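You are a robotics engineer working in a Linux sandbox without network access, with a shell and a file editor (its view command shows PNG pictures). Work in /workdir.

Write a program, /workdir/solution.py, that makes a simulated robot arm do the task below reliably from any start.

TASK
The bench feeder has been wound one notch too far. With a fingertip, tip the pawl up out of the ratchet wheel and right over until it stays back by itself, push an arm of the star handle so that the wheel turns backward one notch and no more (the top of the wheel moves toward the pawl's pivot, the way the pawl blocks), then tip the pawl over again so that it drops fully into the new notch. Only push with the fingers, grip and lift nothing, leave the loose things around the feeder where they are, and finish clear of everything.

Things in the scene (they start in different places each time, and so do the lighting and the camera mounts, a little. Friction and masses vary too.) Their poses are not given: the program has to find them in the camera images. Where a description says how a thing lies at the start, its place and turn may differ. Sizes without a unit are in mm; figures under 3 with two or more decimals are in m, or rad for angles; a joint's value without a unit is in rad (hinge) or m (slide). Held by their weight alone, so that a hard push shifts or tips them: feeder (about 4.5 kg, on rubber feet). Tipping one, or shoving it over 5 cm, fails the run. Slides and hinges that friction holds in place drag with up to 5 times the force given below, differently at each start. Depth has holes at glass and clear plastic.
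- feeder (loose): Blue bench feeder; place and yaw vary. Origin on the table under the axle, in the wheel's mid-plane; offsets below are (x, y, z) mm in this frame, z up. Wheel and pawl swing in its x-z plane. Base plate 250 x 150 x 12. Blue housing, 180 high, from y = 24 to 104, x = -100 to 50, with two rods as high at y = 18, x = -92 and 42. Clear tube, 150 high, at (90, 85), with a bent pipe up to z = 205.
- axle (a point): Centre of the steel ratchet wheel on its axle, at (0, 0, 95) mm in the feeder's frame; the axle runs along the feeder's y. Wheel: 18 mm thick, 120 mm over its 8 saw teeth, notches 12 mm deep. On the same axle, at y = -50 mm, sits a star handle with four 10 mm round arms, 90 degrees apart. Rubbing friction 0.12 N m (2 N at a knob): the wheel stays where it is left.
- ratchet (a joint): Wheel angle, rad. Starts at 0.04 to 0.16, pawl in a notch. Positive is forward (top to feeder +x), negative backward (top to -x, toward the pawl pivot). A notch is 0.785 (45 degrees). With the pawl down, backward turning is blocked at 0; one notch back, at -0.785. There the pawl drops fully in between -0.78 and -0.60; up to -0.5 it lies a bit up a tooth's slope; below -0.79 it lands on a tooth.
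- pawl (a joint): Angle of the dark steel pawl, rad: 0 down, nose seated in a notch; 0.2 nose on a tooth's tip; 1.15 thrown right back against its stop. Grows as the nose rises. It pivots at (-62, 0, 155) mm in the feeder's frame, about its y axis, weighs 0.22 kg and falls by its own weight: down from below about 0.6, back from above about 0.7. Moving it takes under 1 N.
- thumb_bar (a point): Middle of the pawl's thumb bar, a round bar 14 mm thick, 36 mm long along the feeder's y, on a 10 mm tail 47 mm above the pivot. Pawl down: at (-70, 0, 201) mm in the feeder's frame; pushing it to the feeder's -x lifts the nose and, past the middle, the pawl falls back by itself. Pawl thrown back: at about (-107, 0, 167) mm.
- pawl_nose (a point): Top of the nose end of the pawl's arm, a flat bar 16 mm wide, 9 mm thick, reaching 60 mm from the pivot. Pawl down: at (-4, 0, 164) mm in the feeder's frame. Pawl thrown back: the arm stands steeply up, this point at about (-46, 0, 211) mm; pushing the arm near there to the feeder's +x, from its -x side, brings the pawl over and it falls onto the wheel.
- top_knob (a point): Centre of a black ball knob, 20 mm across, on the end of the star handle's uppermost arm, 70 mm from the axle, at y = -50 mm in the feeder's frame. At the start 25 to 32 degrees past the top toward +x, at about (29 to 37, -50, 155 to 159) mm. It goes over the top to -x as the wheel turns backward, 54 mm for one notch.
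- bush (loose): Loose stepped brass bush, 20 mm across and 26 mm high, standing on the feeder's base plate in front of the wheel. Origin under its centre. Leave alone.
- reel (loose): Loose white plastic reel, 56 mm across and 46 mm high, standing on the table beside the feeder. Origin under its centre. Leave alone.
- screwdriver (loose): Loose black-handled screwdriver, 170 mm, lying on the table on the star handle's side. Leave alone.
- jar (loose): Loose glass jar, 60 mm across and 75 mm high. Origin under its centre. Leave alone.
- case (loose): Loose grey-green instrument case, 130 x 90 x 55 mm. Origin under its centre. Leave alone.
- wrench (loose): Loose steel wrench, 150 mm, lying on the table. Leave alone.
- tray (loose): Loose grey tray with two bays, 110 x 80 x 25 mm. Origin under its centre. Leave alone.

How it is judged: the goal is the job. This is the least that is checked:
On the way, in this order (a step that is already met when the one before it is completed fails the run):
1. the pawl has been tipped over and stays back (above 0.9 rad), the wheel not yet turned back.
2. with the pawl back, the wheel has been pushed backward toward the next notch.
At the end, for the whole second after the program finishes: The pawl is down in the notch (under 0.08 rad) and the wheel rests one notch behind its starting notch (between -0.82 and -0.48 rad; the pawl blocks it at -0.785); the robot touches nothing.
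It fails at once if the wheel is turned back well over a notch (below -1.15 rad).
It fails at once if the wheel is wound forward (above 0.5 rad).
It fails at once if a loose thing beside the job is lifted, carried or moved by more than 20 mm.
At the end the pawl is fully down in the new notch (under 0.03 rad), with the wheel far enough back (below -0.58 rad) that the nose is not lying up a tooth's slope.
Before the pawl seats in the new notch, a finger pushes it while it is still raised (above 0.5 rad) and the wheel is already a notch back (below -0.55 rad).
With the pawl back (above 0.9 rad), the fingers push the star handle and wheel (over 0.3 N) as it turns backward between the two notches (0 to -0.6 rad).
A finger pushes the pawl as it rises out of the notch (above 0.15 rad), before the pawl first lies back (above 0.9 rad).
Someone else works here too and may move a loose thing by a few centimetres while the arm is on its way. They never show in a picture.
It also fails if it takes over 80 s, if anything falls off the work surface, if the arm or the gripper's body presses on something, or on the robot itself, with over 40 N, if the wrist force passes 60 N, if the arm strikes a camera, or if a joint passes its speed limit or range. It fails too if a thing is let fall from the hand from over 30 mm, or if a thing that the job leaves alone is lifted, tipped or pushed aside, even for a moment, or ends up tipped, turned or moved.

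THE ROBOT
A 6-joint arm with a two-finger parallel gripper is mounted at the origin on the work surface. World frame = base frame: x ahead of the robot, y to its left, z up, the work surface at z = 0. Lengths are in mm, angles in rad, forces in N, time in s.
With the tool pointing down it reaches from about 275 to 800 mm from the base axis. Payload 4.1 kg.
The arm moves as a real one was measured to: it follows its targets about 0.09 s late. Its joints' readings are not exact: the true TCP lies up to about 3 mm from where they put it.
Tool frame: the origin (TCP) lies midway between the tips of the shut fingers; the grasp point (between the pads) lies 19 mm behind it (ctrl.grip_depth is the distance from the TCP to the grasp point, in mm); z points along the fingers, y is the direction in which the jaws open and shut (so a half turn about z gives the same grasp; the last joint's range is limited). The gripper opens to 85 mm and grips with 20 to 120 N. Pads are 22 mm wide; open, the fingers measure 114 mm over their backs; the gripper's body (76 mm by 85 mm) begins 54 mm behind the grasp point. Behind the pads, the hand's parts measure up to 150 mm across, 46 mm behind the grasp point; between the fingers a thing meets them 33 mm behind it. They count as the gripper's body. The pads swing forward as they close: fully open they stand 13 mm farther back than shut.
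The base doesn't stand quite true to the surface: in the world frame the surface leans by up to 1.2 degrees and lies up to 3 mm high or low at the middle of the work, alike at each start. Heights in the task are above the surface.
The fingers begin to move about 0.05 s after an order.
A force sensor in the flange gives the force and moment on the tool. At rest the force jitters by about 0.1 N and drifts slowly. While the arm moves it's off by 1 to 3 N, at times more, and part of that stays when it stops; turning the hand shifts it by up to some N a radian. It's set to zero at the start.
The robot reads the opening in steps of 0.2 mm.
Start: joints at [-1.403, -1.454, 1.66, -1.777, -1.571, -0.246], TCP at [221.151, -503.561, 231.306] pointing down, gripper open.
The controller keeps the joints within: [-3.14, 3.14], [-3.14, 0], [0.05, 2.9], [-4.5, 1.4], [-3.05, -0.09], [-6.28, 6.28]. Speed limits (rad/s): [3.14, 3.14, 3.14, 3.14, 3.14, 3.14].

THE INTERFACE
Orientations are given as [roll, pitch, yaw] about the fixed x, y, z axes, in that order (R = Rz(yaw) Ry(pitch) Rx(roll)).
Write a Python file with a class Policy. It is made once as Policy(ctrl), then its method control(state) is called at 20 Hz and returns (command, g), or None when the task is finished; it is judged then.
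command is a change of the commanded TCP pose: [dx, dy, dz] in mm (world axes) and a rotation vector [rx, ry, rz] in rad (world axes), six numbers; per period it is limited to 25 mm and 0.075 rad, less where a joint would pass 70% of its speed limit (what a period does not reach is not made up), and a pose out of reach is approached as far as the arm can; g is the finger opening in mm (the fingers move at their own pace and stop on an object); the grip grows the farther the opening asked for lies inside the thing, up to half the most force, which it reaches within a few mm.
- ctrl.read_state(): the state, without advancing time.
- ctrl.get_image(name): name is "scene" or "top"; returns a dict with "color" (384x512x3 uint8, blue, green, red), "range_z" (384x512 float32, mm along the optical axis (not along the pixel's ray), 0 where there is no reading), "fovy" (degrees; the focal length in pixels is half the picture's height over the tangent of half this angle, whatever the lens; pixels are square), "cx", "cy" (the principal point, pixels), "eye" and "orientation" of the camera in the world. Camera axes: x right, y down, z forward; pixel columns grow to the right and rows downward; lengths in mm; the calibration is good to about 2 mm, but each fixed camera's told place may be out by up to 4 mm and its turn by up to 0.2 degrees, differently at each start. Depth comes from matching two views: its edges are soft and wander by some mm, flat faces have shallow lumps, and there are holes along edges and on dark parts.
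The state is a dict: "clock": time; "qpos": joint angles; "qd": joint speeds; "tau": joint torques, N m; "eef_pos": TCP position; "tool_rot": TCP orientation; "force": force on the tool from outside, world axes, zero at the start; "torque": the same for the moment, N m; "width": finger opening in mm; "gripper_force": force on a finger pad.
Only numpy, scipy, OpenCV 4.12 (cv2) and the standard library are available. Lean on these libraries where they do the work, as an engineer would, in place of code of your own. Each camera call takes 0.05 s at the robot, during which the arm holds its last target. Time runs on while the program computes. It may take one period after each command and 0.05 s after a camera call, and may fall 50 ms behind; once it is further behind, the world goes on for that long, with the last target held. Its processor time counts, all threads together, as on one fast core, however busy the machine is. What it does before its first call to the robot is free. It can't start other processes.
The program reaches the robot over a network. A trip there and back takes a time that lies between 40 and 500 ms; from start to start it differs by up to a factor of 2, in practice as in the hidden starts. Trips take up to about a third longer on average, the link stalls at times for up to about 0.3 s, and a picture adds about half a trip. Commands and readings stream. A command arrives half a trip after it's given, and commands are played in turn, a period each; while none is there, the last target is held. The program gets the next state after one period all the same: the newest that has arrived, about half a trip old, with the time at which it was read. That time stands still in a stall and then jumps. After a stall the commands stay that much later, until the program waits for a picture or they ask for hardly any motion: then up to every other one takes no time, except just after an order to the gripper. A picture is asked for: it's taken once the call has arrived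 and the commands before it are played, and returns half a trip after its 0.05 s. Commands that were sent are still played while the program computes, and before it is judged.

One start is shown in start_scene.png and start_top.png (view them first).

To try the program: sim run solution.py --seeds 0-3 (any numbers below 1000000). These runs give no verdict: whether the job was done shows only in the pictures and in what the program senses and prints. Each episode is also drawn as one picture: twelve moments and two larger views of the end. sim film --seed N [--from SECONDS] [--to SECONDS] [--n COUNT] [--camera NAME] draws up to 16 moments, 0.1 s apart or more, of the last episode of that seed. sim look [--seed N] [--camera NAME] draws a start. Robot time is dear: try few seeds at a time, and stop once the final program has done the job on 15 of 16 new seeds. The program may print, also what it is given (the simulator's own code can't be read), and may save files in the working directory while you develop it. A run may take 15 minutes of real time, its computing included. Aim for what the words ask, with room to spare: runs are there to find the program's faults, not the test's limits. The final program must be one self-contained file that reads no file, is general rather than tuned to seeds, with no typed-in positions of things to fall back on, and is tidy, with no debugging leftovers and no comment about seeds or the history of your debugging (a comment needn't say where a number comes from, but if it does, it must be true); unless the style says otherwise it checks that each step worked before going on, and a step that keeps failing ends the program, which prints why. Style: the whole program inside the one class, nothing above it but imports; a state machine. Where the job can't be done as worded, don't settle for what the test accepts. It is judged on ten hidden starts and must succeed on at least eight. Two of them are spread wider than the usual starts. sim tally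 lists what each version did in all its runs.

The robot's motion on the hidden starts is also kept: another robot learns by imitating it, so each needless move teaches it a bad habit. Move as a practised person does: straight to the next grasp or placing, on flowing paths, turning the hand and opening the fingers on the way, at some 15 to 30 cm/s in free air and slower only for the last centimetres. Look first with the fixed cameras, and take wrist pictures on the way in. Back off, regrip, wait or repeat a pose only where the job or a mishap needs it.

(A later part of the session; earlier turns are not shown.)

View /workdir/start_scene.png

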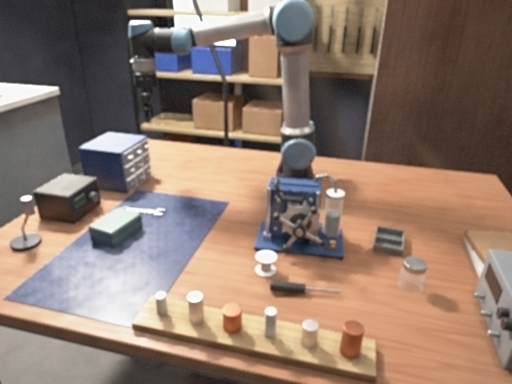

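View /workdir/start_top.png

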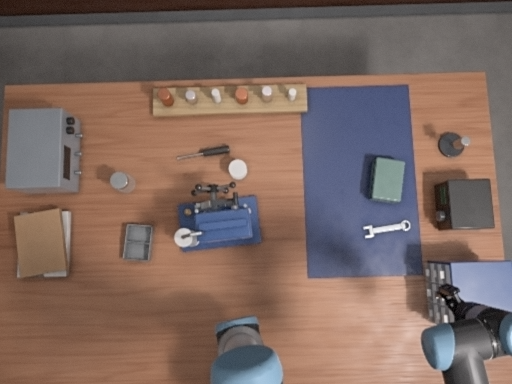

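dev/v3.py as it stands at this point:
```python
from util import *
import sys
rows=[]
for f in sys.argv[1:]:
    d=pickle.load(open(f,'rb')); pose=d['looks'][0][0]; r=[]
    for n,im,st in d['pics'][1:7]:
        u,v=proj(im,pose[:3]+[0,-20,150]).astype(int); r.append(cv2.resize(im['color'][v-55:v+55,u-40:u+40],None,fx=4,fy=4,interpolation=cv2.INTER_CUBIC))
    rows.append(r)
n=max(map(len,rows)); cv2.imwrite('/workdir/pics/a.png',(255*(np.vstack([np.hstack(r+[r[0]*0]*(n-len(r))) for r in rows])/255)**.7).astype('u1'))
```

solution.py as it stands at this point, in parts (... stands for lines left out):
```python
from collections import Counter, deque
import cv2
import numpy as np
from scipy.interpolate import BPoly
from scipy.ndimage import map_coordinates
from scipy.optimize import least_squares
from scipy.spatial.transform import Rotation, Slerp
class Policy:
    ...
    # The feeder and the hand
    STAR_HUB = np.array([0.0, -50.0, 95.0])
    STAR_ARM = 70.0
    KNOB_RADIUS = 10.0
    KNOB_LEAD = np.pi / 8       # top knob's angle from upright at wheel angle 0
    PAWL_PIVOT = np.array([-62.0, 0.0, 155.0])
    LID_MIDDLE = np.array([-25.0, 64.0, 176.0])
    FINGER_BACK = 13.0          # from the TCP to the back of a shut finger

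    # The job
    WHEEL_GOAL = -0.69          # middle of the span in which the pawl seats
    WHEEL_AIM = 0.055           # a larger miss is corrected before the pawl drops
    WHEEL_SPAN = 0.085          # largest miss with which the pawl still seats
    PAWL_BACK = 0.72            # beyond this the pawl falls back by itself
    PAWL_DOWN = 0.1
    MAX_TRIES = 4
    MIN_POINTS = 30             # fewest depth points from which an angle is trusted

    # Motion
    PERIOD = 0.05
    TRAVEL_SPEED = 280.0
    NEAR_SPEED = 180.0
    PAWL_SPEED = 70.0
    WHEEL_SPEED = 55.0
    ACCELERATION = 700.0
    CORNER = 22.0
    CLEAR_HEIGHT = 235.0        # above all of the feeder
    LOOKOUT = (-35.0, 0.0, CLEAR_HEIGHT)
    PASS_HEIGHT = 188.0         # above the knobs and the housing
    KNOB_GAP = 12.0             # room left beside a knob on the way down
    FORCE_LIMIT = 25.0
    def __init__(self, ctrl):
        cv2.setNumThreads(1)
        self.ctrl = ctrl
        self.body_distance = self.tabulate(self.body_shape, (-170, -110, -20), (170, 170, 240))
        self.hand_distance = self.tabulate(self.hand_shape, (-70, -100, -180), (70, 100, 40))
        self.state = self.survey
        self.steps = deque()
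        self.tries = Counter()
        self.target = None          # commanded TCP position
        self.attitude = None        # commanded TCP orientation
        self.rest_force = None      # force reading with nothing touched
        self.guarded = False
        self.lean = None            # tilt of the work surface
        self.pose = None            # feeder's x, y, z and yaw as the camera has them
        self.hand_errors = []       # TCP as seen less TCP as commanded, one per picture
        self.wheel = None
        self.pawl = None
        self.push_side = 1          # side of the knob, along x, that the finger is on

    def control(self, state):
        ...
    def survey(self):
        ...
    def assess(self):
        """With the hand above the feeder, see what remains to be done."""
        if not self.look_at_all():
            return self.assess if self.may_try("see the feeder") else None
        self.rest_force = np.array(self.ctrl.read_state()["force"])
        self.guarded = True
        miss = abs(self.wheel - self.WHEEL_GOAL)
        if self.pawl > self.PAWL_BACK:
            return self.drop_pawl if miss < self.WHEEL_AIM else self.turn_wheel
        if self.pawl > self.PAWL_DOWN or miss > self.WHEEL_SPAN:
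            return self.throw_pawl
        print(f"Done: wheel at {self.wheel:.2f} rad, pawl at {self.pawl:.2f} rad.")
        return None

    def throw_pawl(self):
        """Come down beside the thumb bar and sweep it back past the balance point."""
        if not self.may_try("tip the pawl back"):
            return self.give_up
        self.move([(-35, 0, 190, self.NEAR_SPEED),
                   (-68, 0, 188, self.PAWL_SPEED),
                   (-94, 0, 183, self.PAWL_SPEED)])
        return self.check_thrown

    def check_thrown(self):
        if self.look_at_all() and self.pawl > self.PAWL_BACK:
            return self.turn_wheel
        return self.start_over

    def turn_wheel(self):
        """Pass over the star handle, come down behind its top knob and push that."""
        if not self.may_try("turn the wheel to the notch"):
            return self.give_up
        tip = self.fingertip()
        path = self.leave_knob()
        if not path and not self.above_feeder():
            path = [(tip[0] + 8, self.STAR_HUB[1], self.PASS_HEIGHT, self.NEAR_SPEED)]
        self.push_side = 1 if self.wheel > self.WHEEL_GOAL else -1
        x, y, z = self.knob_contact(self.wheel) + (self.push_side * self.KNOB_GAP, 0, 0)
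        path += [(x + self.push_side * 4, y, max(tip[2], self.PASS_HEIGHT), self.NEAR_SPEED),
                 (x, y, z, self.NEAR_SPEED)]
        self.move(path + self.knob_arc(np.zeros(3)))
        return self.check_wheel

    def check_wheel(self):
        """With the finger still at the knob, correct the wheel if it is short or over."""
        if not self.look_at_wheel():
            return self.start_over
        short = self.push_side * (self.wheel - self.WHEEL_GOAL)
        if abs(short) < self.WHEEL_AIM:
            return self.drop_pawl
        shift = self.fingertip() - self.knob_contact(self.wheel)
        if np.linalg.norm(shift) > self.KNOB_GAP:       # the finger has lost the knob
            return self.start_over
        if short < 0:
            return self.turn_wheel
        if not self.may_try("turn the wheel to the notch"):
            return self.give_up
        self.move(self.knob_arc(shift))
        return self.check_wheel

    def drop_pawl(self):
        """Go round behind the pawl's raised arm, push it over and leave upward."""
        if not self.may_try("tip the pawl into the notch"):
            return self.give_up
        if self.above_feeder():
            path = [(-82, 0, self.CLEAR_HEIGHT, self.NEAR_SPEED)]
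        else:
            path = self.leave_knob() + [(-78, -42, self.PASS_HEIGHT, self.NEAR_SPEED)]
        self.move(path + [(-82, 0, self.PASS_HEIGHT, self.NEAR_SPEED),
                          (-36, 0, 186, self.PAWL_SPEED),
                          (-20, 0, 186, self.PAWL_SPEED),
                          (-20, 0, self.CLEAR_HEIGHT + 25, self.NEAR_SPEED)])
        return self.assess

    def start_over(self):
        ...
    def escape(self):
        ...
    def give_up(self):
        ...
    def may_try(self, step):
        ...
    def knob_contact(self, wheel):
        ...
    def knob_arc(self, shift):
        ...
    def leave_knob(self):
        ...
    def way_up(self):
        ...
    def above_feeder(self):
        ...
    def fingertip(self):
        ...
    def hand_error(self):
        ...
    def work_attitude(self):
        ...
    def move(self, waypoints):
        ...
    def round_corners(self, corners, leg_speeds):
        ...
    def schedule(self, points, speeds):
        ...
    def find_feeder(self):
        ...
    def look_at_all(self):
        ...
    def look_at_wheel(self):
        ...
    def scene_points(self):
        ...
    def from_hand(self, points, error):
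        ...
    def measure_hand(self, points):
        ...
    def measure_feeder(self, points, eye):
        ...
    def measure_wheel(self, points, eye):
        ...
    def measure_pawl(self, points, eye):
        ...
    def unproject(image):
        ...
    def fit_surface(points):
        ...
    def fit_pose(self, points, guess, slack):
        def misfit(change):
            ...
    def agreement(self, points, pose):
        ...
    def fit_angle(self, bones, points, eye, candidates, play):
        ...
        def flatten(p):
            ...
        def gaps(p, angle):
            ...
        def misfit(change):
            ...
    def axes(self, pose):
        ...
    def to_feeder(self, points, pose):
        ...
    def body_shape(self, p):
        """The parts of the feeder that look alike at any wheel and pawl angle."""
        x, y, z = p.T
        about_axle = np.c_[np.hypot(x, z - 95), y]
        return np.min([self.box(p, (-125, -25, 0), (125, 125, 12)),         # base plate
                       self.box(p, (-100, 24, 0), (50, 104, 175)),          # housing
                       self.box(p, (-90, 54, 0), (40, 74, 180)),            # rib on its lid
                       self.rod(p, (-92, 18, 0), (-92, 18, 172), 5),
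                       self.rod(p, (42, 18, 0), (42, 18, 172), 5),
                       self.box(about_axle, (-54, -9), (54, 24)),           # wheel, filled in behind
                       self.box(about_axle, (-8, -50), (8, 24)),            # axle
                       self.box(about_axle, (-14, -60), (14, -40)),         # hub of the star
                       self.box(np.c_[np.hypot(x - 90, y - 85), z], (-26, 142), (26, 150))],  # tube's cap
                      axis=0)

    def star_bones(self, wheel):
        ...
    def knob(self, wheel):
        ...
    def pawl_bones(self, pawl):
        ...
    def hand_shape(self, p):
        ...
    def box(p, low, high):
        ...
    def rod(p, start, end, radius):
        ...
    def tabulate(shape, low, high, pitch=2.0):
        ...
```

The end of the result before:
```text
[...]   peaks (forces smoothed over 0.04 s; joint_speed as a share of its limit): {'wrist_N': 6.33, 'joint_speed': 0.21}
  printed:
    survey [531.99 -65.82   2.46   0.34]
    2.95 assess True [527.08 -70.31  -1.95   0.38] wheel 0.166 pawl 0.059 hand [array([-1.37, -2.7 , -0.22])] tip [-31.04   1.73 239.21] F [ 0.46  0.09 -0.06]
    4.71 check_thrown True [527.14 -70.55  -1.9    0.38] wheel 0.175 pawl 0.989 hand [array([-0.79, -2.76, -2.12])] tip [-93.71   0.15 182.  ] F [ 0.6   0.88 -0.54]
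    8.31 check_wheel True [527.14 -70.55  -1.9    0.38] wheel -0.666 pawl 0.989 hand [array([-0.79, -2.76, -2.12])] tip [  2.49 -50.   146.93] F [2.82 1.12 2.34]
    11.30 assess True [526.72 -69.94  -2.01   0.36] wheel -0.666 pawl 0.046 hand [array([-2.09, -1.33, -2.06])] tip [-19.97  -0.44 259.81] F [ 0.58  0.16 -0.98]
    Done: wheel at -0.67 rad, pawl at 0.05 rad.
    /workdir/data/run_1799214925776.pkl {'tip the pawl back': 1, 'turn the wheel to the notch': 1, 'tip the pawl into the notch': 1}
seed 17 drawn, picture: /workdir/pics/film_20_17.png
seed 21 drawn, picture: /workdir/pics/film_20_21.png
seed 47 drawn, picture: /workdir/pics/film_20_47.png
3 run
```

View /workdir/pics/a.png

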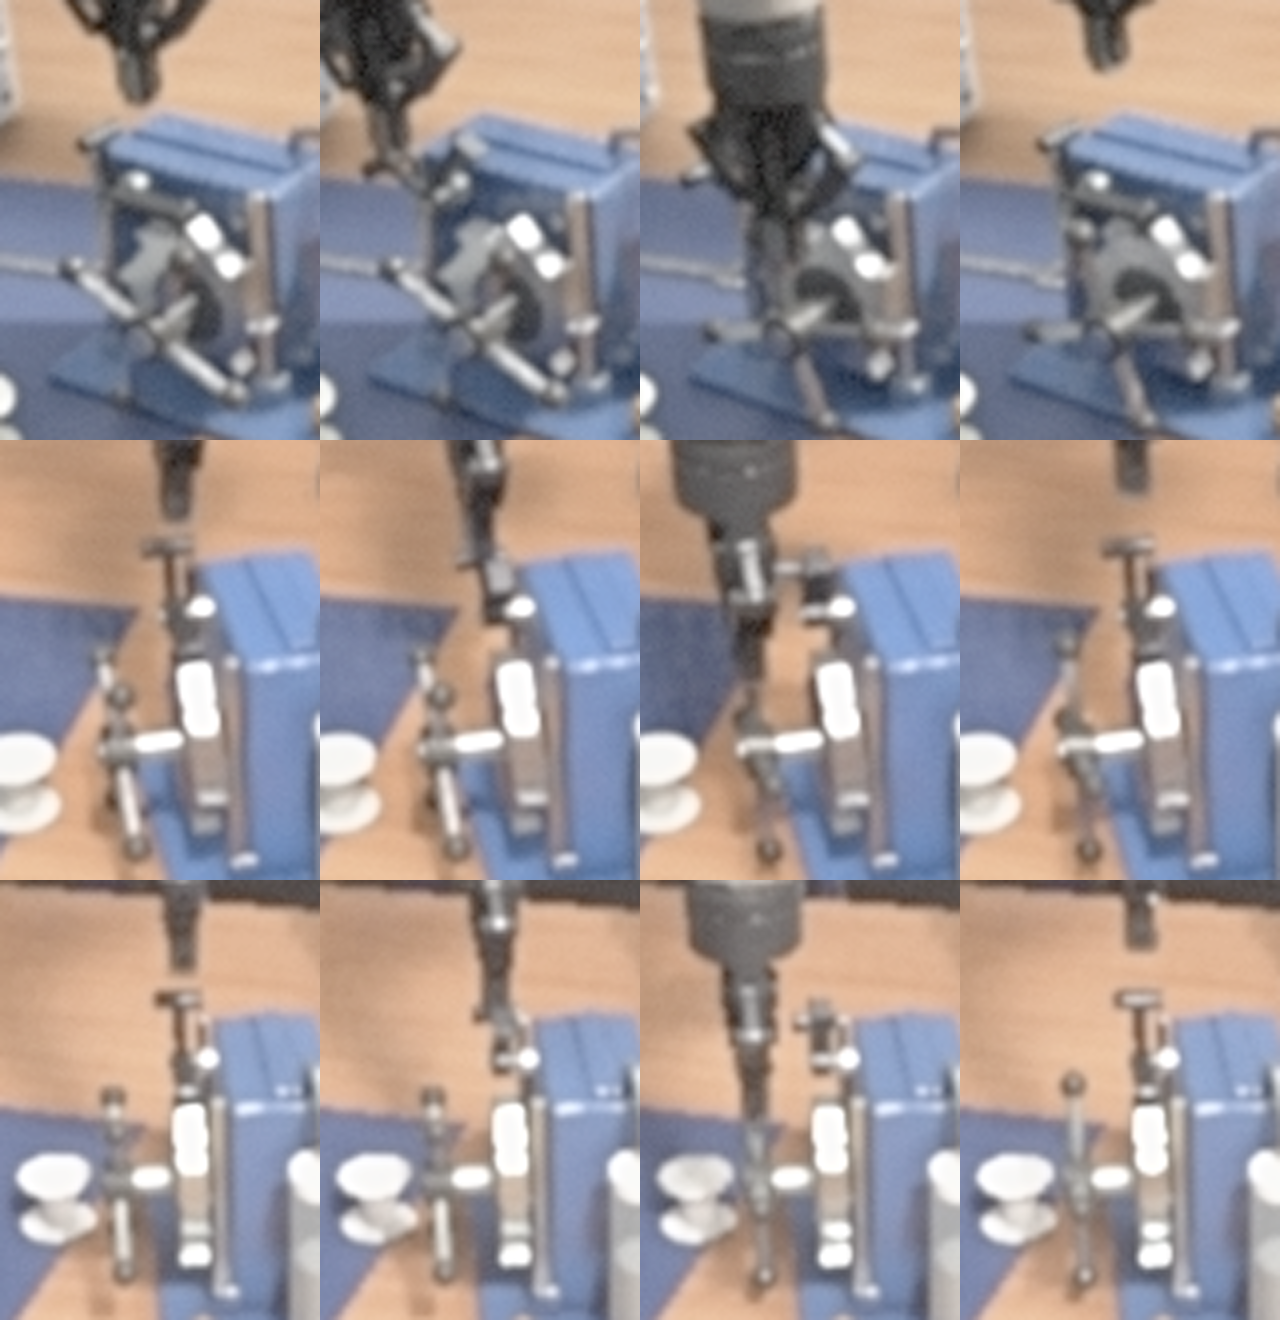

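```bash
cd /workdir; python3 - <<'E'
s=open('solution.py').read()
def rep(a,b):
    global s
    assert a in s,a; s=s.replace(a,b)
rep("    PAWL_DOWN = 0.1\n","    PAWL_NOISE = 0.07           # allowance between two readings of the seated pawl\n")
rep("        self.pawl = None\n","        self.pawl = None\n        self.pawl_seated = None     # the pawl's first reading, when it lies in a notch\n")
rep("        miss = abs(","        if self.pawl_seated is None:\n            self.pawl_seated = self.pawl\n        miss = abs(")
rep("self.pawl > self.PAWL_DOWN or","self.pawl > self.pawl_seated + self.PAWL_NOISE or")
rep("FINGER_BACK = 13.0","FINGER_BACK = 12.5")
open('solution.py','w').write(s)
E
mv data/run* data/old; cat solution.py dev/wrap.py > dev/logged.py
cat dev/logged.py - > dev/faultA.py <<'E'
L=Policy
class Policy(L):
    # first throw misses sideways, first push overshoots, first drop misses above
    def move(s,w):
        n=s.state.__name__; w=np.array(w,float)
        if n=='throw_pawl' and s.tries['tip the pawl back']==1: w[:,1]-=42
        if n=='turn_wheel' and s.tries['turn the wheel to the notch']==1: w[-1,0]-=10
        if n=='drop_pawl' and s.tries['tip the pawl into the notch']==1: w[2:,2]=240
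        super().move(w)
E
cat dev/logged.py - > dev/faultB.py <<'E'
L=Policy
class Policy(L):
    # feeder believed 45 mm off at first; overshoot goes unnoticed so the pawl lands on a tooth; force guard tripped once
    def find_feeder(s):
        ok=super().find_feeder(); s.pose=s.pose+[35,-28,0,.12]; return ok
    def move(s,w):
        w=np.array(w,float); k=s.tries['turn the wheel to the notch']
        if s.state.__name__=='turn_wheel' and k==1: w[-1,0]-=12
        s.FORCE_LIMIT=4 if s.state.__name__=='turn_wheel' and k==2 else 25
        super().move(w)
    def check_wheel(s):
        return s.drop_pawl if s.tries['turn the wheel to the notch']==1 else super().check_wheel()
E
sim run dev/faultA.py --seeds 4; sim run dev/faultB.py --seeds 3
```

```text
seed 4: ran (20.67 s, 0.3 s of it while the program computed)
  peaks (forces smoothed over 0.04 s; joint_speed as a share of its limit): {'wrist_N': 14.1, 'joint_speed': 0.2}
  printed:
    survey [529.86  21.13  -4.91   1.22]
    3.28 assess True [531.23  25.82   3.04   1.22] wheel 0.112 pawl 0.002 hand [array([-2.24, -0.58,  3.99])] tip [-41.19   1.24 231.03] F [-0.38 -2.21  0.25]
    5.12 check_thrown True [531.3   26.12   2.76   1.21] wheel 0.114 pawl 0.052 hand [array([-1.95,  0.52,  3.98])] tip [-93.47 -42.58 183.27] F [ 0.9  -2.35 -0.16]
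    6.67 assess True [530.58  25.5    2.97   1.21] wheel 0.117 pawl 0.028 hand [array([-1.65, -0.96,  5.27])] tip [-34.41  -0.72 235.23] F [-0.25 -2.59  0.26]
    8.47 check_thrown True [530.46  25.28   3.06   1.21] wheel 0.113 pawl 0.892 hand [array([-2.26, -0.63,  1.73])] tip [-93.84   0.51 182.24] F [ 1.02 -2.09  0.35]
    12.17 check_wheel True [530.46  25.28   3.06   1.21] wheel -0.811 pawl 0.892 hand [array([-2.26, -0.63,  1.73])] tip [ -8.01 -50.   146.93] F [11.09 -3.64 -8.92]
    14.22 check_wheel True [530.46  25.28   3.06   1.21] wheel -0.685 pawl 0.892 hand [array([-2.26, -0.63,  1.73])] tip [-43.01 -50.   146.93] F [-9.09 -0.89  3.13]
    16.56 assess True [531.25  25.65   3.17   1.21] wheel -0.699 pawl 1.092 hand [array([-2.14, -1.3 ,  2.7 ])] tip [-20.8    0.51 239.68] F [-0.61 -2.22  0.43]
    19.21 assess True [530.83  25.24   3.08   1.21] wheel -0.691 pawl 0.036 hand [array([-2.06, -0.84,  4.1 ])] tip [-19.51  -0.32 260.18] F [-0.12 -2.45 -0.35]
    Done: wheel at -0.69 rad, pawl at 0.04 rad.
    /workdir/data/run_1799215194230.pkl {'tip the pawl back': 2, 'turn the wheel to the notch': 2, 'tip the pawl into the notch': 2}
seed 4 drawn, picture: /workdir/pics/film_21_4.png
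1 run
seed 3: ran (20.83 s, 0.34 s of it while the program computed)
  peaks (forces smoothed over 0.04 s; joint_speed as a share of its limit): {'wrist_N': 14.5, 'joint_speed': 0.19}
  printed:
    survey [619.38 -66.29  -2.93   1.72]
    3.17 assess True [581.28 -38.6   -3.35   1.59] wheel 0.036 pawl 0.023 hand [array([-3.18, -0.52,  1.44])] tip [-63.49 -39.   237.2 ] F [-0.02  1.38 -1.02]
    5.05 check_thrown True [581.03 -38.99  -3.67   1.59] wheel 0.044 pawl 0.982 hand [array([-3.51,  0.36,  3.21])] tip [-93.17  -0.01 184.21] F [ 0.48  1.56 -0.74]
    11.23 assess True [581.34 -41.3   -3.74   1.58] wheel -0.826 pawl 0.183 hand [array([-3.71, -1.58,  0.78])] tip [-18.19   0.32 259.55] F [-0.68  1.22 -1.15]
    13.17 check_thrown True [581.41 -40.68  -3.6    1.58] wheel -0.825 pawl 1.020 hand [array([-3.6 , -0.45, -1.77])] tip [-94.59  -0.52 181.97] F [ 0.2   1.33 -1.16]
    16.80 assess True [580.77 -40.84  -3.69   1.57] wheel -0.702 pawl 1.099 hand [array([-3.11, -0.74,  0.25])] tip [-34.87  -0.83 234.96] F [-0.02  1.43 -1.54]
    19.38 assess True [581.22 -40.7   -3.68   1.58] wheel -0.706 pawl 0.057 hand [array([-3.28, -0.93,  0.46])] tip [-20.2    0.51 259.93] F [-0.26  1.59 -0.57]
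    Done: wheel at -0.71 rad, pawl at 0.06 rad.
    /workdir/data/run_1799215215738.pkl {'tip the pawl back': 2, 'turn the wheel to the notch': 2, 'tip the pawl into the notch': 2, 'move without being blocked': 1}
seed 3 drawn, picture: /workdir/pics/film_22_3.png
1 run
```

```bash
cd /workdir; sed -i 's/PAWL_NOISE = 0.07/PAWL_NOISE = 0.09/' solution.py; sed -n 1,275p solution.py; awk 'length>100{print FILENAME":"NR": "$0}' solution.py
```

```text
from collections import Counter, deque

import cv2
import numpy as np
from scipy.interpolate import BPoly
from scipy.ndimage import map_coordinates
from scipy.optimize import least_squares
from scipy.spatial.transform import Rotation, Slerp


class Policy:
    """Lets a ratchet feeder back by one notch, pushing with the shut fingers.

    A state machine: each state looks or queues one flowing move, and names the
    state that runs when that move is over.

    Shapes are signed distance functions fitted to depth pictures. The hand is
    measured in the same pictures as the feeder, so that the errors of the
    camera's mount and of the arm's readings cancel. Waypoints are fingertip
    positions in the feeder's frame. Units: mm, rad, N, s.
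    """

    # The feeder and the hand
    STAR_HUB = np.array([0.0, -50.0, 95.0])
    STAR_ARM = 70.0
    KNOB_RADIUS = 10.0
    KNOB_LEAD = np.pi / 8       # top knob's angle from upright at wheel angle 0
    PAWL_PIVOT = np.array([-62.0, 0.0, 155.0])
    LID_MIDDLE = np.array([-25.0, 64.0, 176.0])
    FINGER_BACK = 12.5          # from the TCP to the back of a shut finger

    # The job
    WHEEL_GOAL = -0.69          # middle of the span in which the pawl seats
    WHEEL_AIM = 0.055           # a larger miss is corrected before the pawl drops
    WHEEL_SPAN = 0.085          # largest miss with which the pawl still seats
    PAWL_BACK = 0.72            # beyond this the pawl falls back by itself
    PAWL_NOISE = 0.09           # allowance between two readings of the seated pawl
    MAX_TRIES = 4
    MIN_POINTS = 30             # fewest depth points from which an angle is trusted

    # Motion
    PERIOD = 0.05
    TRAVEL_SPEED = 280.0
    NEAR_SPEED = 180.0
    PAWL_SPEED = 70.0
    WHEEL_SPEED = 55.0
    ACCELERATION = 700.0
    CORNER = 22.0
    CLEAR_HEIGHT = 235.0        # above all of the feeder
    LOOKOUT = (-35.0, 0.0, CLEAR_HEIGHT)
    PASS_HEIGHT = 188.0         # above the knobs and the housing
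    KNOB_GAP = 12.0             # room left beside a knob on the way down
    FORCE_LIMIT = 25.0

    def __init__(self, ctrl):
        cv2.setNumThreads(1)
        self.ctrl = ctrl
        self.body_distance = self.tabulate(self.body_shape, (-170, -110, -20), (170, 170, 240))
        self.hand_distance = self.tabulate(self.hand_shape, (-70, -100, -180), (70, 100, 40))
        self.state = self.survey
        self.steps = deque()
        self.tries = Counter()
        self.target = None          # commanded TCP position
        self.attitude = None        # commanded TCP orientation
        self.rest_force = None      # force reading with nothing touched
        self.guarded = False
        self.lean = None            # tilt of the work surface
        self.pose = None            # feeder's x, y, z and yaw as the camera has them
        self.hand_errors = []       # TCP as seen less TCP as commanded, one per picture
        self.wheel = None
        self.pawl = None
        self.pawl_seated = None     # the pawl's first reading, when it lies in a notch
        self.push_side = 1          # side of the knob, along x, that the finger is on

    def control(self, state):
        if self.target is None:
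            self.target = np.array(state["eef_pos"], float)
            self.attitude = Rotation.from_euler("xyz", state["tool_rot"])
        if self.guarded and np.linalg.norm(state["force"] - self.rest_force) > self.FORCE_LIMIT:
            self.steps.clear()
            self.state = self.escape
        while not self.steps:
            if self.state is None:
                return None
            self.state = self.state()
        position, attitude = self.steps.popleft()
        command = np.r_[position - self.target, (attitude * self.attitude.inv()).as_rotvec()]
        self.target, self.attitude = position, attitude
        return command, 0.0

    # ---------------------------------------------------------------- states

    def survey(self):
        """Find the feeder from above and go to its pawl, shutting the fingers."""
        if not self.find_feeder():
            return self.survey if self.may_try("find the feeder") else None
        self.move([(*self.LOOKOUT, self.TRAVEL_SPEED)])
        return self.assess

    def assess(self):
        """With the hand above the feeder, see what remains to be done."""
        if not self.look_at_all():
            return self.assess if self.may_try("see the feeder") else None
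        self.rest_force = np.array(self.ctrl.read_state()["force"])
        self.guarded = True
        if self.pawl_seated is None:
            self.pawl_seated = self.pawl
        miss = abs(self.wheel - self.WHEEL_GOAL)
        if self.pawl > self.PAWL_BACK:
            return self.drop_pawl if miss < self.WHEEL_AIM else self.turn_wheel
        if self.pawl > self.pawl_seated + self.PAWL_NOISE or miss > self.WHEEL_SPAN:
            return self.throw_pawl
        print(f"Done: wheel at {self.wheel:.2f} rad, pawl at {self.pawl:.2f} rad.")
        return None

    def throw_pawl(self):
        """Come down beside the thumb bar and sweep it back past the balance point."""
        if not self.may_try("tip the pawl back"):
            return self.give_up
        self.move([(-35, 0, 190, self.NEAR_SPEED),
                   (-68, 0, 188, self.PAWL_SPEED),
                   (-94, 0, 183, self.PAWL_SPEED)])
        return self.check_thrown

    def check_thrown(self):
        if self.look_at_all() and self.pawl > self.PAWL_BACK:
            return self.turn_wheel
        return self.start_over

    def turn_wheel(self):
        """Pass over the star handle, come down behind its top knob and push that."""
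        if not self.may_try("turn the wheel to the notch"):
            return self.give_up
        tip = self.fingertip()
        path = self.leave_knob()
        if not path and not self.above_feeder():
            path = [(tip[0] + 8, self.STAR_HUB[1], self.PASS_HEIGHT, self.NEAR_SPEED)]
        self.push_side = 1 if self.wheel > self.WHEEL_GOAL else -1
        x, y, z = self.knob_contact(self.wheel) + (self.push_side * self.KNOB_GAP, 0, 0)
        path += [(x + self.push_side * 4, y, max(tip[2], self.PASS_HEIGHT), self.NEAR_SPEED),
                 (x, y, z, self.NEAR_SPEED)]
        self.move(path + self.knob_arc(np.zeros(3)))
        return self.check_wheel

    def check_wheel(self):
        """With the finger still at the knob, correct the wheel if it is short or over."""
        if not self.look_at_wheel():
            return self.start_over
        short = self.push_side * (self.wheel - self.WHEEL_GOAL)
        if abs(short) < self.WHEEL_AIM:
            return self.drop_pawl
        shift = self.fingertip() - self.knob_contact(self.wheel)
        if np.linalg.norm(shift) > self.KNOB_GAP:       # the finger has lost the knob
            return self.start_over
        if short < 0:
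            return self.turn_wheel
        if not self.may_try("turn the wheel to the notch"):
            return self.give_up
        self.move(self.knob_arc(shift))
        return self.check_wheel

    def drop_pawl(self):
        """Go round behind the pawl's raised arm, push it over and leave upward."""
        if not self.may_try("tip the pawl into the notch"):
            return self.give_up
        if self.above_feeder():
            path = [(-82, 0, self.CLEAR_HEIGHT, self.NEAR_SPEED)]
        else:
            path = self.leave_knob() + [(-78, -42, self.PASS_HEIGHT, self.NEAR_SPEED)]
        self.move(path + [(-82, 0, self.PASS_HEIGHT, self.NEAR_SPEED),
                          (-36, 0, 186, self.PAWL_SPEED),
                          (-20, 0, 186, self.PAWL_SPEED),
                          (-20, 0, self.CLEAR_HEIGHT + 25, self.NEAR_SPEED)])
        return self.assess

    def start_over(self):
        """After a step that did not work, return above the pawl for a clear look."""
        self.move(self.way_up() + [(*self.LOOKOUT, self.NEAR_SPEED)])
        return self.assess

    def escape(self):
        """Something resists far more than the job should: ease off it."""
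        self.guarded = False
        state = self.ctrl.read_state()
        force = state["force"] - self.rest_force
        eased = state["eef_pos"] + 6 * force / max(np.linalg.norm(force), 1.0)
        self.move([(*self.to_feeder(eased + self.hand_error(), self.pose), self.NEAR_SPEED)])
        return self.start_over if self.may_try("move without being blocked") else self.give_up

    def give_up(self):
        self.move(self.way_up())
        return None

    def may_try(self, step):
        self.tries[step] += 1
        if self.tries[step] > self.MAX_TRIES:
            print(f"Stopped: failed repeatedly to {step}.")
        return self.tries[step] <= self.MAX_TRIES

    # ---------------------------------------------------------------- motion

    def knob_contact(self, wheel):
        """Fingertip position that lays the back of a finger against the top knob.

        The finger rises as the knob rolls on it, so that the two do not rub.
        """
        beside = self.push_side * (self.KNOB_RADIUS + self.FINGER_BACK)
        below = 15 + self.KNOB_RADIUS * abs(wheel - self.WHEEL_GOAL)
        return self.knob(wheel) + (beside, 0, -below)

    def knob_arc(self, shift):
        return [(*(self.knob_contact(wheel) + shift), self.WHEEL_SPEED)
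                for wheel in np.linspace(self.wheel, self.WHEEL_GOAL, 5)]

    def leave_knob(self):
        """Waypoints that lift the finger off the knob without rubbing; none if not there."""
        x, y, z = self.fingertip()
        if z > self.STAR_HUB[2] + self.STAR_ARM:
            return []
        return [(x + self.push_side * 9, y, z + 10, self.NEAR_SPEED),
                (x + self.push_side * 6, y, self.PASS_HEIGHT, self.NEAR_SPEED)]

    def way_up(self):
        x, y, _ = self.fingertip()
        return self.leave_knob() + [(x, y, self.CLEAR_HEIGHT, self.NEAR_SPEED)]

    def above_feeder(self):
        return self.fingertip()[2] > self.CLEAR_HEIGHT - 20

    def fingertip(self):
        return self.to_feeder(self.target + self.hand_error(), self.pose)

    def hand_error(self):
        return np.mean(self.hand_errors, axis=0) if self.hand_errors else np.zeros(3)

    def work_attitude(self):
        """Pointing down with the jaws along the feeder's x, by the lesser wrist turn."""
        swing = np.arctan2(self.pose[1], self.pose[0]) - np.arctan2(self.target[1], self.target[0])
        carried = Rotation.from_euler("z", swing) * self.attitude
        options = [self.lean * Rotation.from_euler("xz", [np.pi, self.pose[3] + quarter])
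                   for quarter in (-np.pi / 2, np.pi / 2)]
        return min(options, key=lambda option: (option * carried.inv()).magnitude())

    def move(self, waypoints):
        """Queue one smooth move, rest to rest, by (x, y, z, speed on the way there)."""
        waypoints = np.array(waypoints, float)
        corners = waypoints[:, :3] @ self.axes(self.pose).T + self.pose[:3] - self.hand_error()
        points, speeds = self.round_corners(np.vstack([self.target, corners]), waypoints[:, 3])
        if len(points) < 3:
            return
        times = self.schedule(points, speeds)
        shares = np.linspace(0, 1, int(np.ceil(times[-1] / self.PERIOD)) + 1)[1:]
        positions = np.column_stack([np.interp(shares * times[-1], times, c) for c in points.T])
        turn = Slerp([0, 1], Rotation.concatenate([self.attitude, self.work_attitude()]))
        self.steps.extend(zip(positions, turn(np.sin(shares * np.pi / 2) ** 2)))
        self.steps.extend([self.steps[-1]] * 2)     # the arm catches up with its target

    def round_corners(self, corners, leg_speeds):
        """Closely spaced points, with speed limits, on a polyline with blended corners."""
        moving = np.linalg.norm(np.diff(corners, axis=0), axis=1) > 0.5
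        corners, leg_speeds = corners[np.r_[True, moving]], leg_speeds[moving]
        legs = np.diff(corners, axis=0)
        cuts = legs * np.minimum(self.CORNER / np.linalg.norm(legs, axis=1), 0.48)[:, None]
        shares = np.linspace(0, 1, 21)[1:]
        points, speeds = [corners[0]], [0.0]
        for i, speed in enumerate(leg_speeds):
            corner, last = corners[i + 1], i == len(legs) - 1
            end = corner if last else corner - cuts[i]
            count = int(np.linalg.norm(end - points[-1]) / 0.5) + 2
            points.extend(np.linspace(points[-1], end, count + 1)[1:])
            speeds.extend([speed] * count)
            if not last:
                blend = BPoly(np.array([end, corner, corner + cuts[i + 1]])[:, None], [0, 1])
                points.extend(blend(shares))
                speeds.extend(speed + shares * (leg_speeds[i + 1] - speed))
solution.py:365:         poses = [self.fit_pose(tall, guess, 4.0) for guess in (self.pose, self.pose + np.r_[shift, 0])]
solution.py:405:         return least_squares(lambda c: design @ c - points[:, 2], np.zeros(3), lambda c: design.copy(),
solution.py:436:             return np.min([self.rod(p, start, end, 0) for start, end in flatten(bones(angle))], axis=0)
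solution.py:467:                        self.box(about_axle, (-54, -9), (54, 24)),           # wheel, filled in behind
solution.py:470:                        self.box(np.c_[np.hypot(x - 90, y - 85), z], (-26, 142), (26, 150))],  # tube's cap
```

```bash
cd /workdir; python3 - <<'E'
s=open('solution.py').read()
def rep(a,b):
    global s
    assert a in s,a; s=s.replace(a,b)
rep("Shapes are signed distance functions fitted to depth pictures. The hand is","Things are found by fitting their shapes to depth pictures. The hand is")
rep("        poses = [self.fit_pose(tall, guess, 4.0) for guess in (self.pose, self.pose + np.r_[shift, 0])]","        guesses = (self.pose, self.pose + np.r_[shift, 0])\n        poses = [self.fit_pose(tall, guess, 4.0) for guess in guesses]")
rep("""np.zeros(3), lambda c: design.copy(),
                             loss""","""np.zeros(3),
                             lambda c: design.copy(), loss""")
rep("self.rod(p, start, end, 0) for start, end in flatten","self.rod(p, *bone, 0) for bone in flatten")
rep("""        return np.min([self.box(p, (-125""","""        about_tube = np.c_[np.hypot(x - 90, y - 85), z]
        return np.min([self.box(p, (-125""")
rep("self.box(np.c_[np.hypot(x - 90, y - 85), z], (-26, 142), (26, 150))],  #","self.box(about_tube, (-26, 142), (26, 150))],        #")
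rep("# wheel, filled in behind","# wheel and gap behind")
open('solution.py','w').write(s)
E
sim run solution.py --seeds 100-107
```

```text
seed 100: ran (12.47 s)
  peaks (forces smoothed over 0.04 s; joint_speed as a share of its limit): {'wrist_N': 11.31, 'joint_speed': 0.22}
  printed:
    Done: wheel at -0.66 rad, pawl at 0.02 rad.
seed 101: ran (12.52 s)
  peaks (forces smoothed over 0.04 s; joint_speed as a share of its limit): {'wrist_N': 9.29, 'joint_speed': 0.2}
  printed:
    Done: wheel at -0.68 rad, pawl at 0.04 rad.
seed 102: ran (12.53 s)
  peaks (forces smoothed over 0.04 s; joint_speed as a share of its limit): {'wrist_N': 9.57, 'joint_speed': 0.2}
  printed:
    Done: wheel at -0.68 rad, pawl at 0.02 rad.
seed 103: ran (12.48 s)
  peaks (forces smoothed over 0.04 s; joint_speed as a share of its limit): {'wrist_N': 12.8, 'joint_speed': 0.2}
  printed:
    Done: wheel at -0.67 rad, pawl at -0.02 rad.
seed 104: ran (11.74 s)
  peaks (forces smoothed over 0.04 s; joint_speed as a share of its limit): {'wrist_N': 11.68, 'joint_speed': 0.2}
  printed:
    Done: wheel at -0.67 rad, pawl at 0.12 rad.
seed 105: ran (12.82 s)
  peaks (forces smoothed over 0.04 s; joint_speed as a share of its limit): {'wrist_N': 9.03, 'joint_speed': 0.21}
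  printed:
    Done: wheel at -0.72 rad, pawl at 0.03 rad.
seed 106: ran (12.74 s)
  peaks (forces smoothed over 0.04 s; joint_speed as a share of its limit): {'wrist_N': 9.67, 'joint_speed': 0.18}
  printed:
    Done: wheel at -0.66 rad, pawl at 0.04 rad.
seed 107: ran (12.4 s)
  peaks (forces smoothed over 0.04 s; joint_speed as a share of its limit): {'wrist_N': 13.31, 'joint_speed': 0.19}
  printed:
    Done: wheel at -0.69 rad, pawl at 0.03 rad.
seed 100 drawn, picture: /workdir/pics/film_30_100.png
seed 101 drawn, picture: /workdir/pics/film_30_101.png
seed 102 drawn, picture: /workdir/pics/film_30_102.png
seed 103 drawn, picture: /workdir/pics/film_30_103.png
seed 104 drawn, picture: /workdir/pics/film_30_104.png
seed 105 drawn, picture: /workdir/pics/film_30_105.png
seed 106 drawn, picture: /workdir/pics/film_30_106.png
seed 107 drawn, picture: /workdir/pics/film_30_107.png
8 run
```

View /workdir/pics/film_30_104.png

```bash
cd /workdir; mv data/run* data/old; cat solution.py dev/wrap.py > dev/logged.py; sim run dev/logged.py --seeds 104; python3 dev/v3.py data/run*
```

View /workdir/pics/a.png

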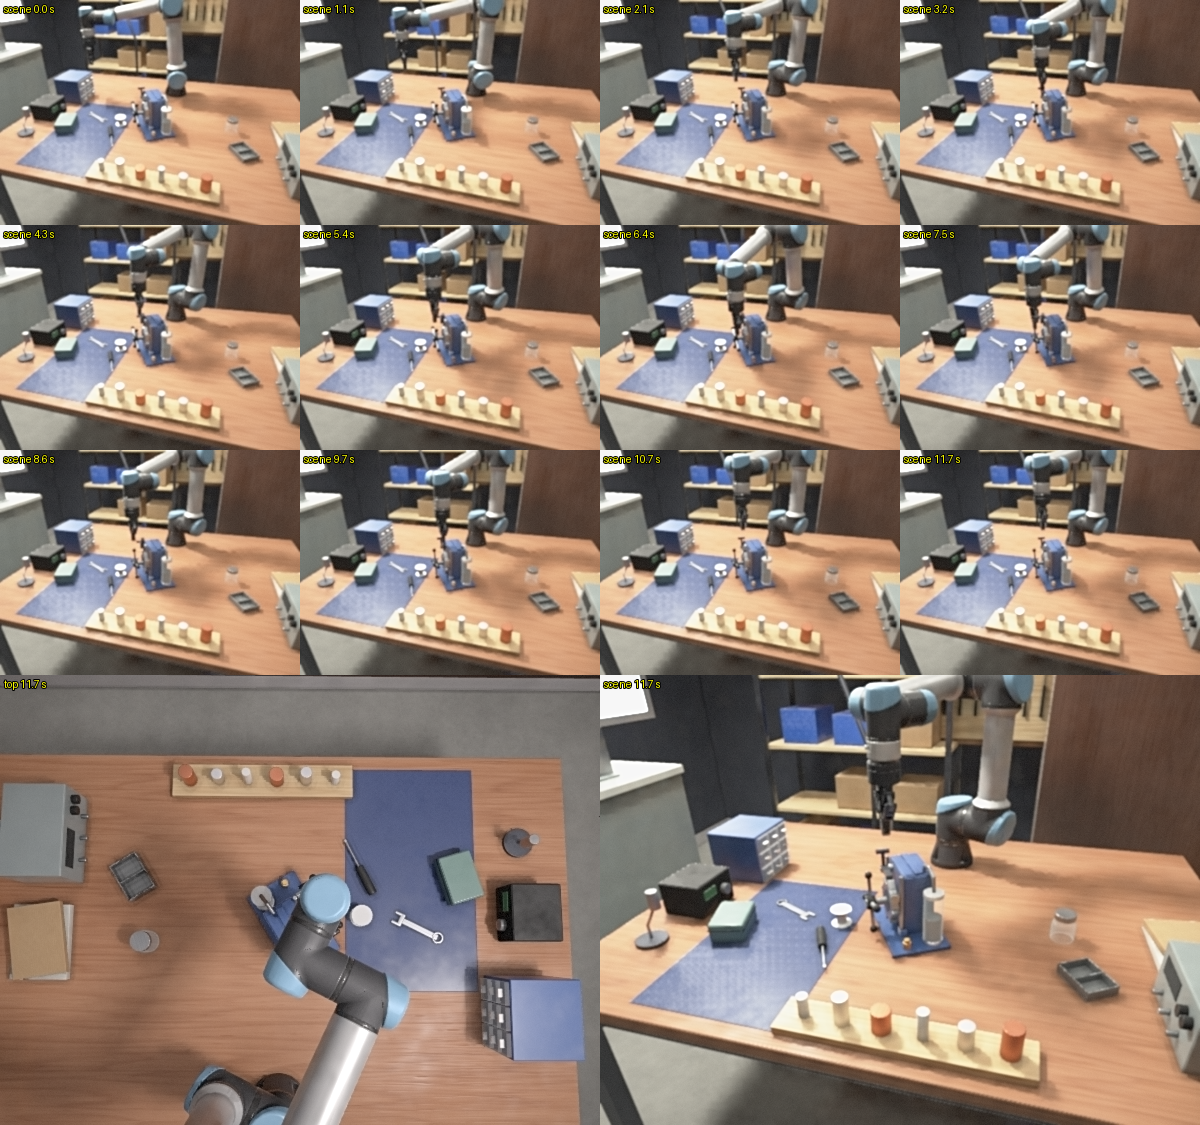

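```text
seed 104: ran (11.79 s, 0.05 s of it while the program computed)
  peaks (forces smoothed over 0.04 s; joint_speed as a share of its limit): {'wrist_N': 11.68, 'joint_speed': 0.2}
  printed:
    survey [495.61 -81.56  -3.32   0.52]
    2.63 assess True [501.66 -77.01  -1.45   0.56] wheel 0.080 pawl 0.082 hand [array([-1.81,  3.56, -2.56])] tip [-42.12   4.77 230.48] F [-0.32 -0.03  0.02]
    4.23 check_thrown True [500.62 -77.    -1.29   0.55] wheel 0.079 pawl 0.842 hand [array([-0.63,  3.89, -5.28])] tip [-92.52  -1.19 181.5 ] F [-0.01  0.16  0.  ]
    7.47 check_wheel True [500.62 -77.    -1.29   0.55] wheel -0.636 pawl 0.842 hand [array([-0.63,  3.89, -5.28])] tip [  1.99 -50.   146.93] F [7.85 4.26 6.08]
    10.38 assess True [500.51 -77.2   -1.71   0.54] wheel -0.666 pawl 0.124 hand [array([-0.79,  3.58, -1.59])] tip [-19.72  -0.19 261.21] F [ 1.15 -0.12 -0.2 ]
    Done: wheel at -0.67 rad, pawl at 0.12 rad.
    /workdir/data/run_1799215686449.pkl {'tip the pawl back': 1, 'turn the wheel to the notch': 1, 'tip the pawl into the notch': 1}
seed 104 drawn, picture: /workdir/pics/film_31_104.png
1 run
```

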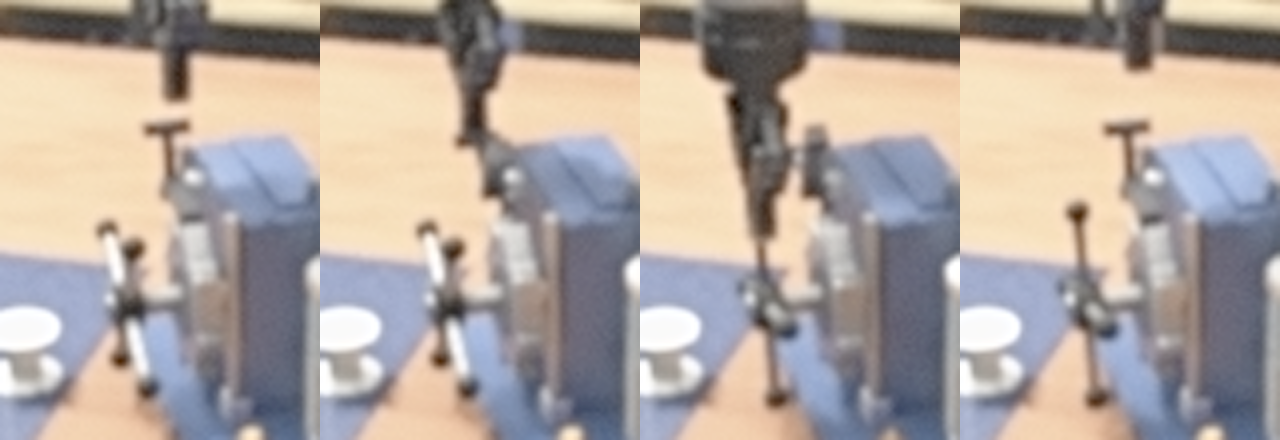

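```bash
cd /workdir; sim run solution.py --seeds 108-115; sim tally; python3 - <<'E'
import cv2,numpy as np,glob
L=[]
for s in range(100,116):
    im=cv2.imread(sorted(glob.glob(f'/workdir/pics/film_*_{s}.png'))[0])
    a=cv2.resize(im[:225,:300],(600,450),interpolation=cv2.INTER_CUBIC)[130:350,200:440]; b=im[675:1125,600:][130:350,200:440]
    t=np.hstack([a,b]); cv2.putText(t,str(s),(5,20),0,.7,(0,255,255),2); L.append(t)
cv2.imwrite('/workdir/pics/c.png',np.vstack([np.hstack(L[i:i+4]) for i in range(0,16,4)]))
E
```

View /workdir/pics/c.png

```text
seed 108: ran (11.84 s)
  peaks (forces smoothed over 0.04 s; joint_speed as a share of its limit): {'wrist_N': 8.25, 'joint_speed': 0.19}
  printed:
    Done: wheel at -0.69 rad, pawl at 0.05 rad.
seed 109: ran (11.84 s)
  peaks (forces smoothed over 0.04 s; joint_speed as a share of its limit): {'wrist_N': 10.28, 'joint_speed': 0.19}
  printed:
    Done: wheel at -0.69 rad, pawl at 0.02 rad.
seed 110: ran (12.9 s)
  peaks (forces smoothed over 0.04 s; joint_speed as a share of its limit): {'wrist_N': 10.4, 'joint_speed': 0.2}
  printed:
    Done: wheel at -0.71 rad, pawl at 0.04 rad.
seed 111: ran (12.42 s)
  peaks (forces smoothed over 0.04 s; joint_speed as a share of its limit): {'wrist_N': 9.27, 'joint_speed': 0.19}
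  printed:
    Done: wheel at -0.67 rad, pawl at -0.01 rad.
seed 112: ran (12.51 s)
  peaks (forces smoothed over 0.04 s; joint_speed as a share of its limit): {'wrist_N': 6.78, 'joint_speed': 0.22}
  printed:
    Done: wheel at -0.65 rad, pawl at 0.00 rad.
seed 113: ran (12.25 s, 0.08 s of it while the program computed)
  peaks (forces smoothed over 0.04 s; joint_speed as a share of its limit): {'wrist_N': 9.93, 'joint_speed': 0.18}
  printed:
    Done: wheel at -0.66 rad, pawl at 0.02 rad.
seed 114: ran (12.23 s)
  peaks (forces smoothed over 0.04 s; joint_speed as a share of its limit): {'wrist_N': 7.31, 'joint_speed': 0.17}
  printed:
    Done: wheel at -0.67 rad, pawl at -0.01 rad.
seed 115: ran (12.3 s, 0.1 s of it while the program computed)
  peaks (forces smoothed over 0.04 s; joint_speed as a share of its limit): {'wrist_N': 7.71, 'joint_speed': 0.2}
  printed:
    Done: wheel at -0.67 rad, pawl at 0.01 rad.
seed 108 drawn, picture: /workdir/pics/film_39_108.png
seed 109 drawn, picture: /workdir/pics/film_39_109.png
seed 110 drawn, picture: /workdir/pics/film_39_110.png
seed 111 drawn, picture: /workdir/pics/film_39_111.png
seed 112 drawn, picture: /workdir/pics/film_39_112.png
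seed 113 drawn, picture: /workdir/pics/film_39_113.png
seed 114 drawn, picture: /workdir/pics/film_39_114.png
seed 115 drawn, picture: /workdir/pics/film_39_115.png
8 run
version 1, dev/cap.py: 6 runs, on seeds 0-5; peak wrist force 0 N, highest fall 0 mm, largest shift of a thing to be left alone 0 mm
version 2, dev/hov.py: 4 runs, on seeds 6-9; peak wrist force 1 N, highest fall 0 mm, largest shift of a thing to be left alone 0 mm
version 3, dev/logged.py: 3 runs, on seeds 0-2; peak wrist force 33 N, highest fall 0 mm, largest shift of a thing to be left alone 0 mm
version 4, dev/logged.py: 4 runs, on seeds 0-3; peak wrist force 11 N, highest fall 0 mm, largest shift of a thing to be left alone 0 mm
version 5, dev/logged.py: 3 runs, on seeds 17,21,47; peak wrist force 11 N, highest fall 0 mm, largest shift of a thing to be left alone 0 mm
version 6, dev/faultA.py: 1 runs, on seeds 4; peak wrist force 14 N, highest fall 0 mm, largest shift of a thing to be left alone 0 mm
version 7, dev/faultB.py: 1 runs, on seeds 3; peak wrist force 14 N, highest fall 0 mm, largest shift of a thing to be left alone 3 mm
version 8, solution.py as it stands: 16 runs, on seeds 100-115; peak wrist force 13 N, highest fall 0 mm, largest shift of a thing to be left alone 0 mm
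version 9, dev/logged.py: 1 runs, on seeds 104; peak wrist force 12 N, highest fall 0 mm, largest shift of a thing to be left alone 0 mm
```

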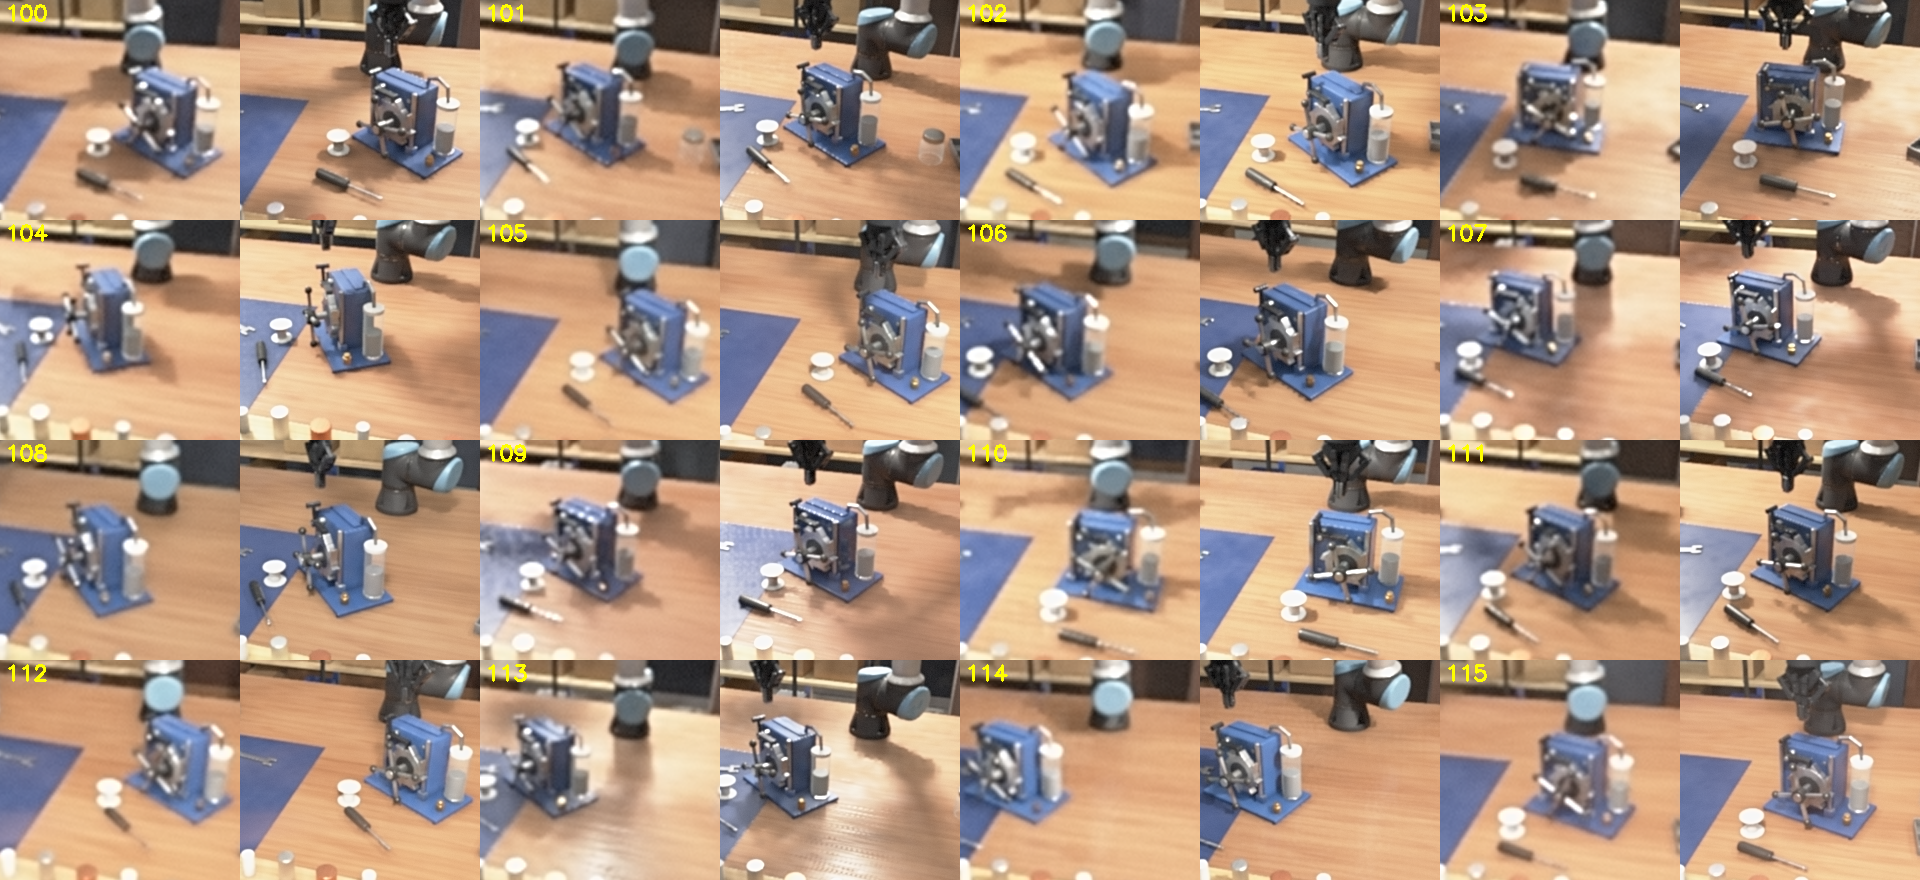

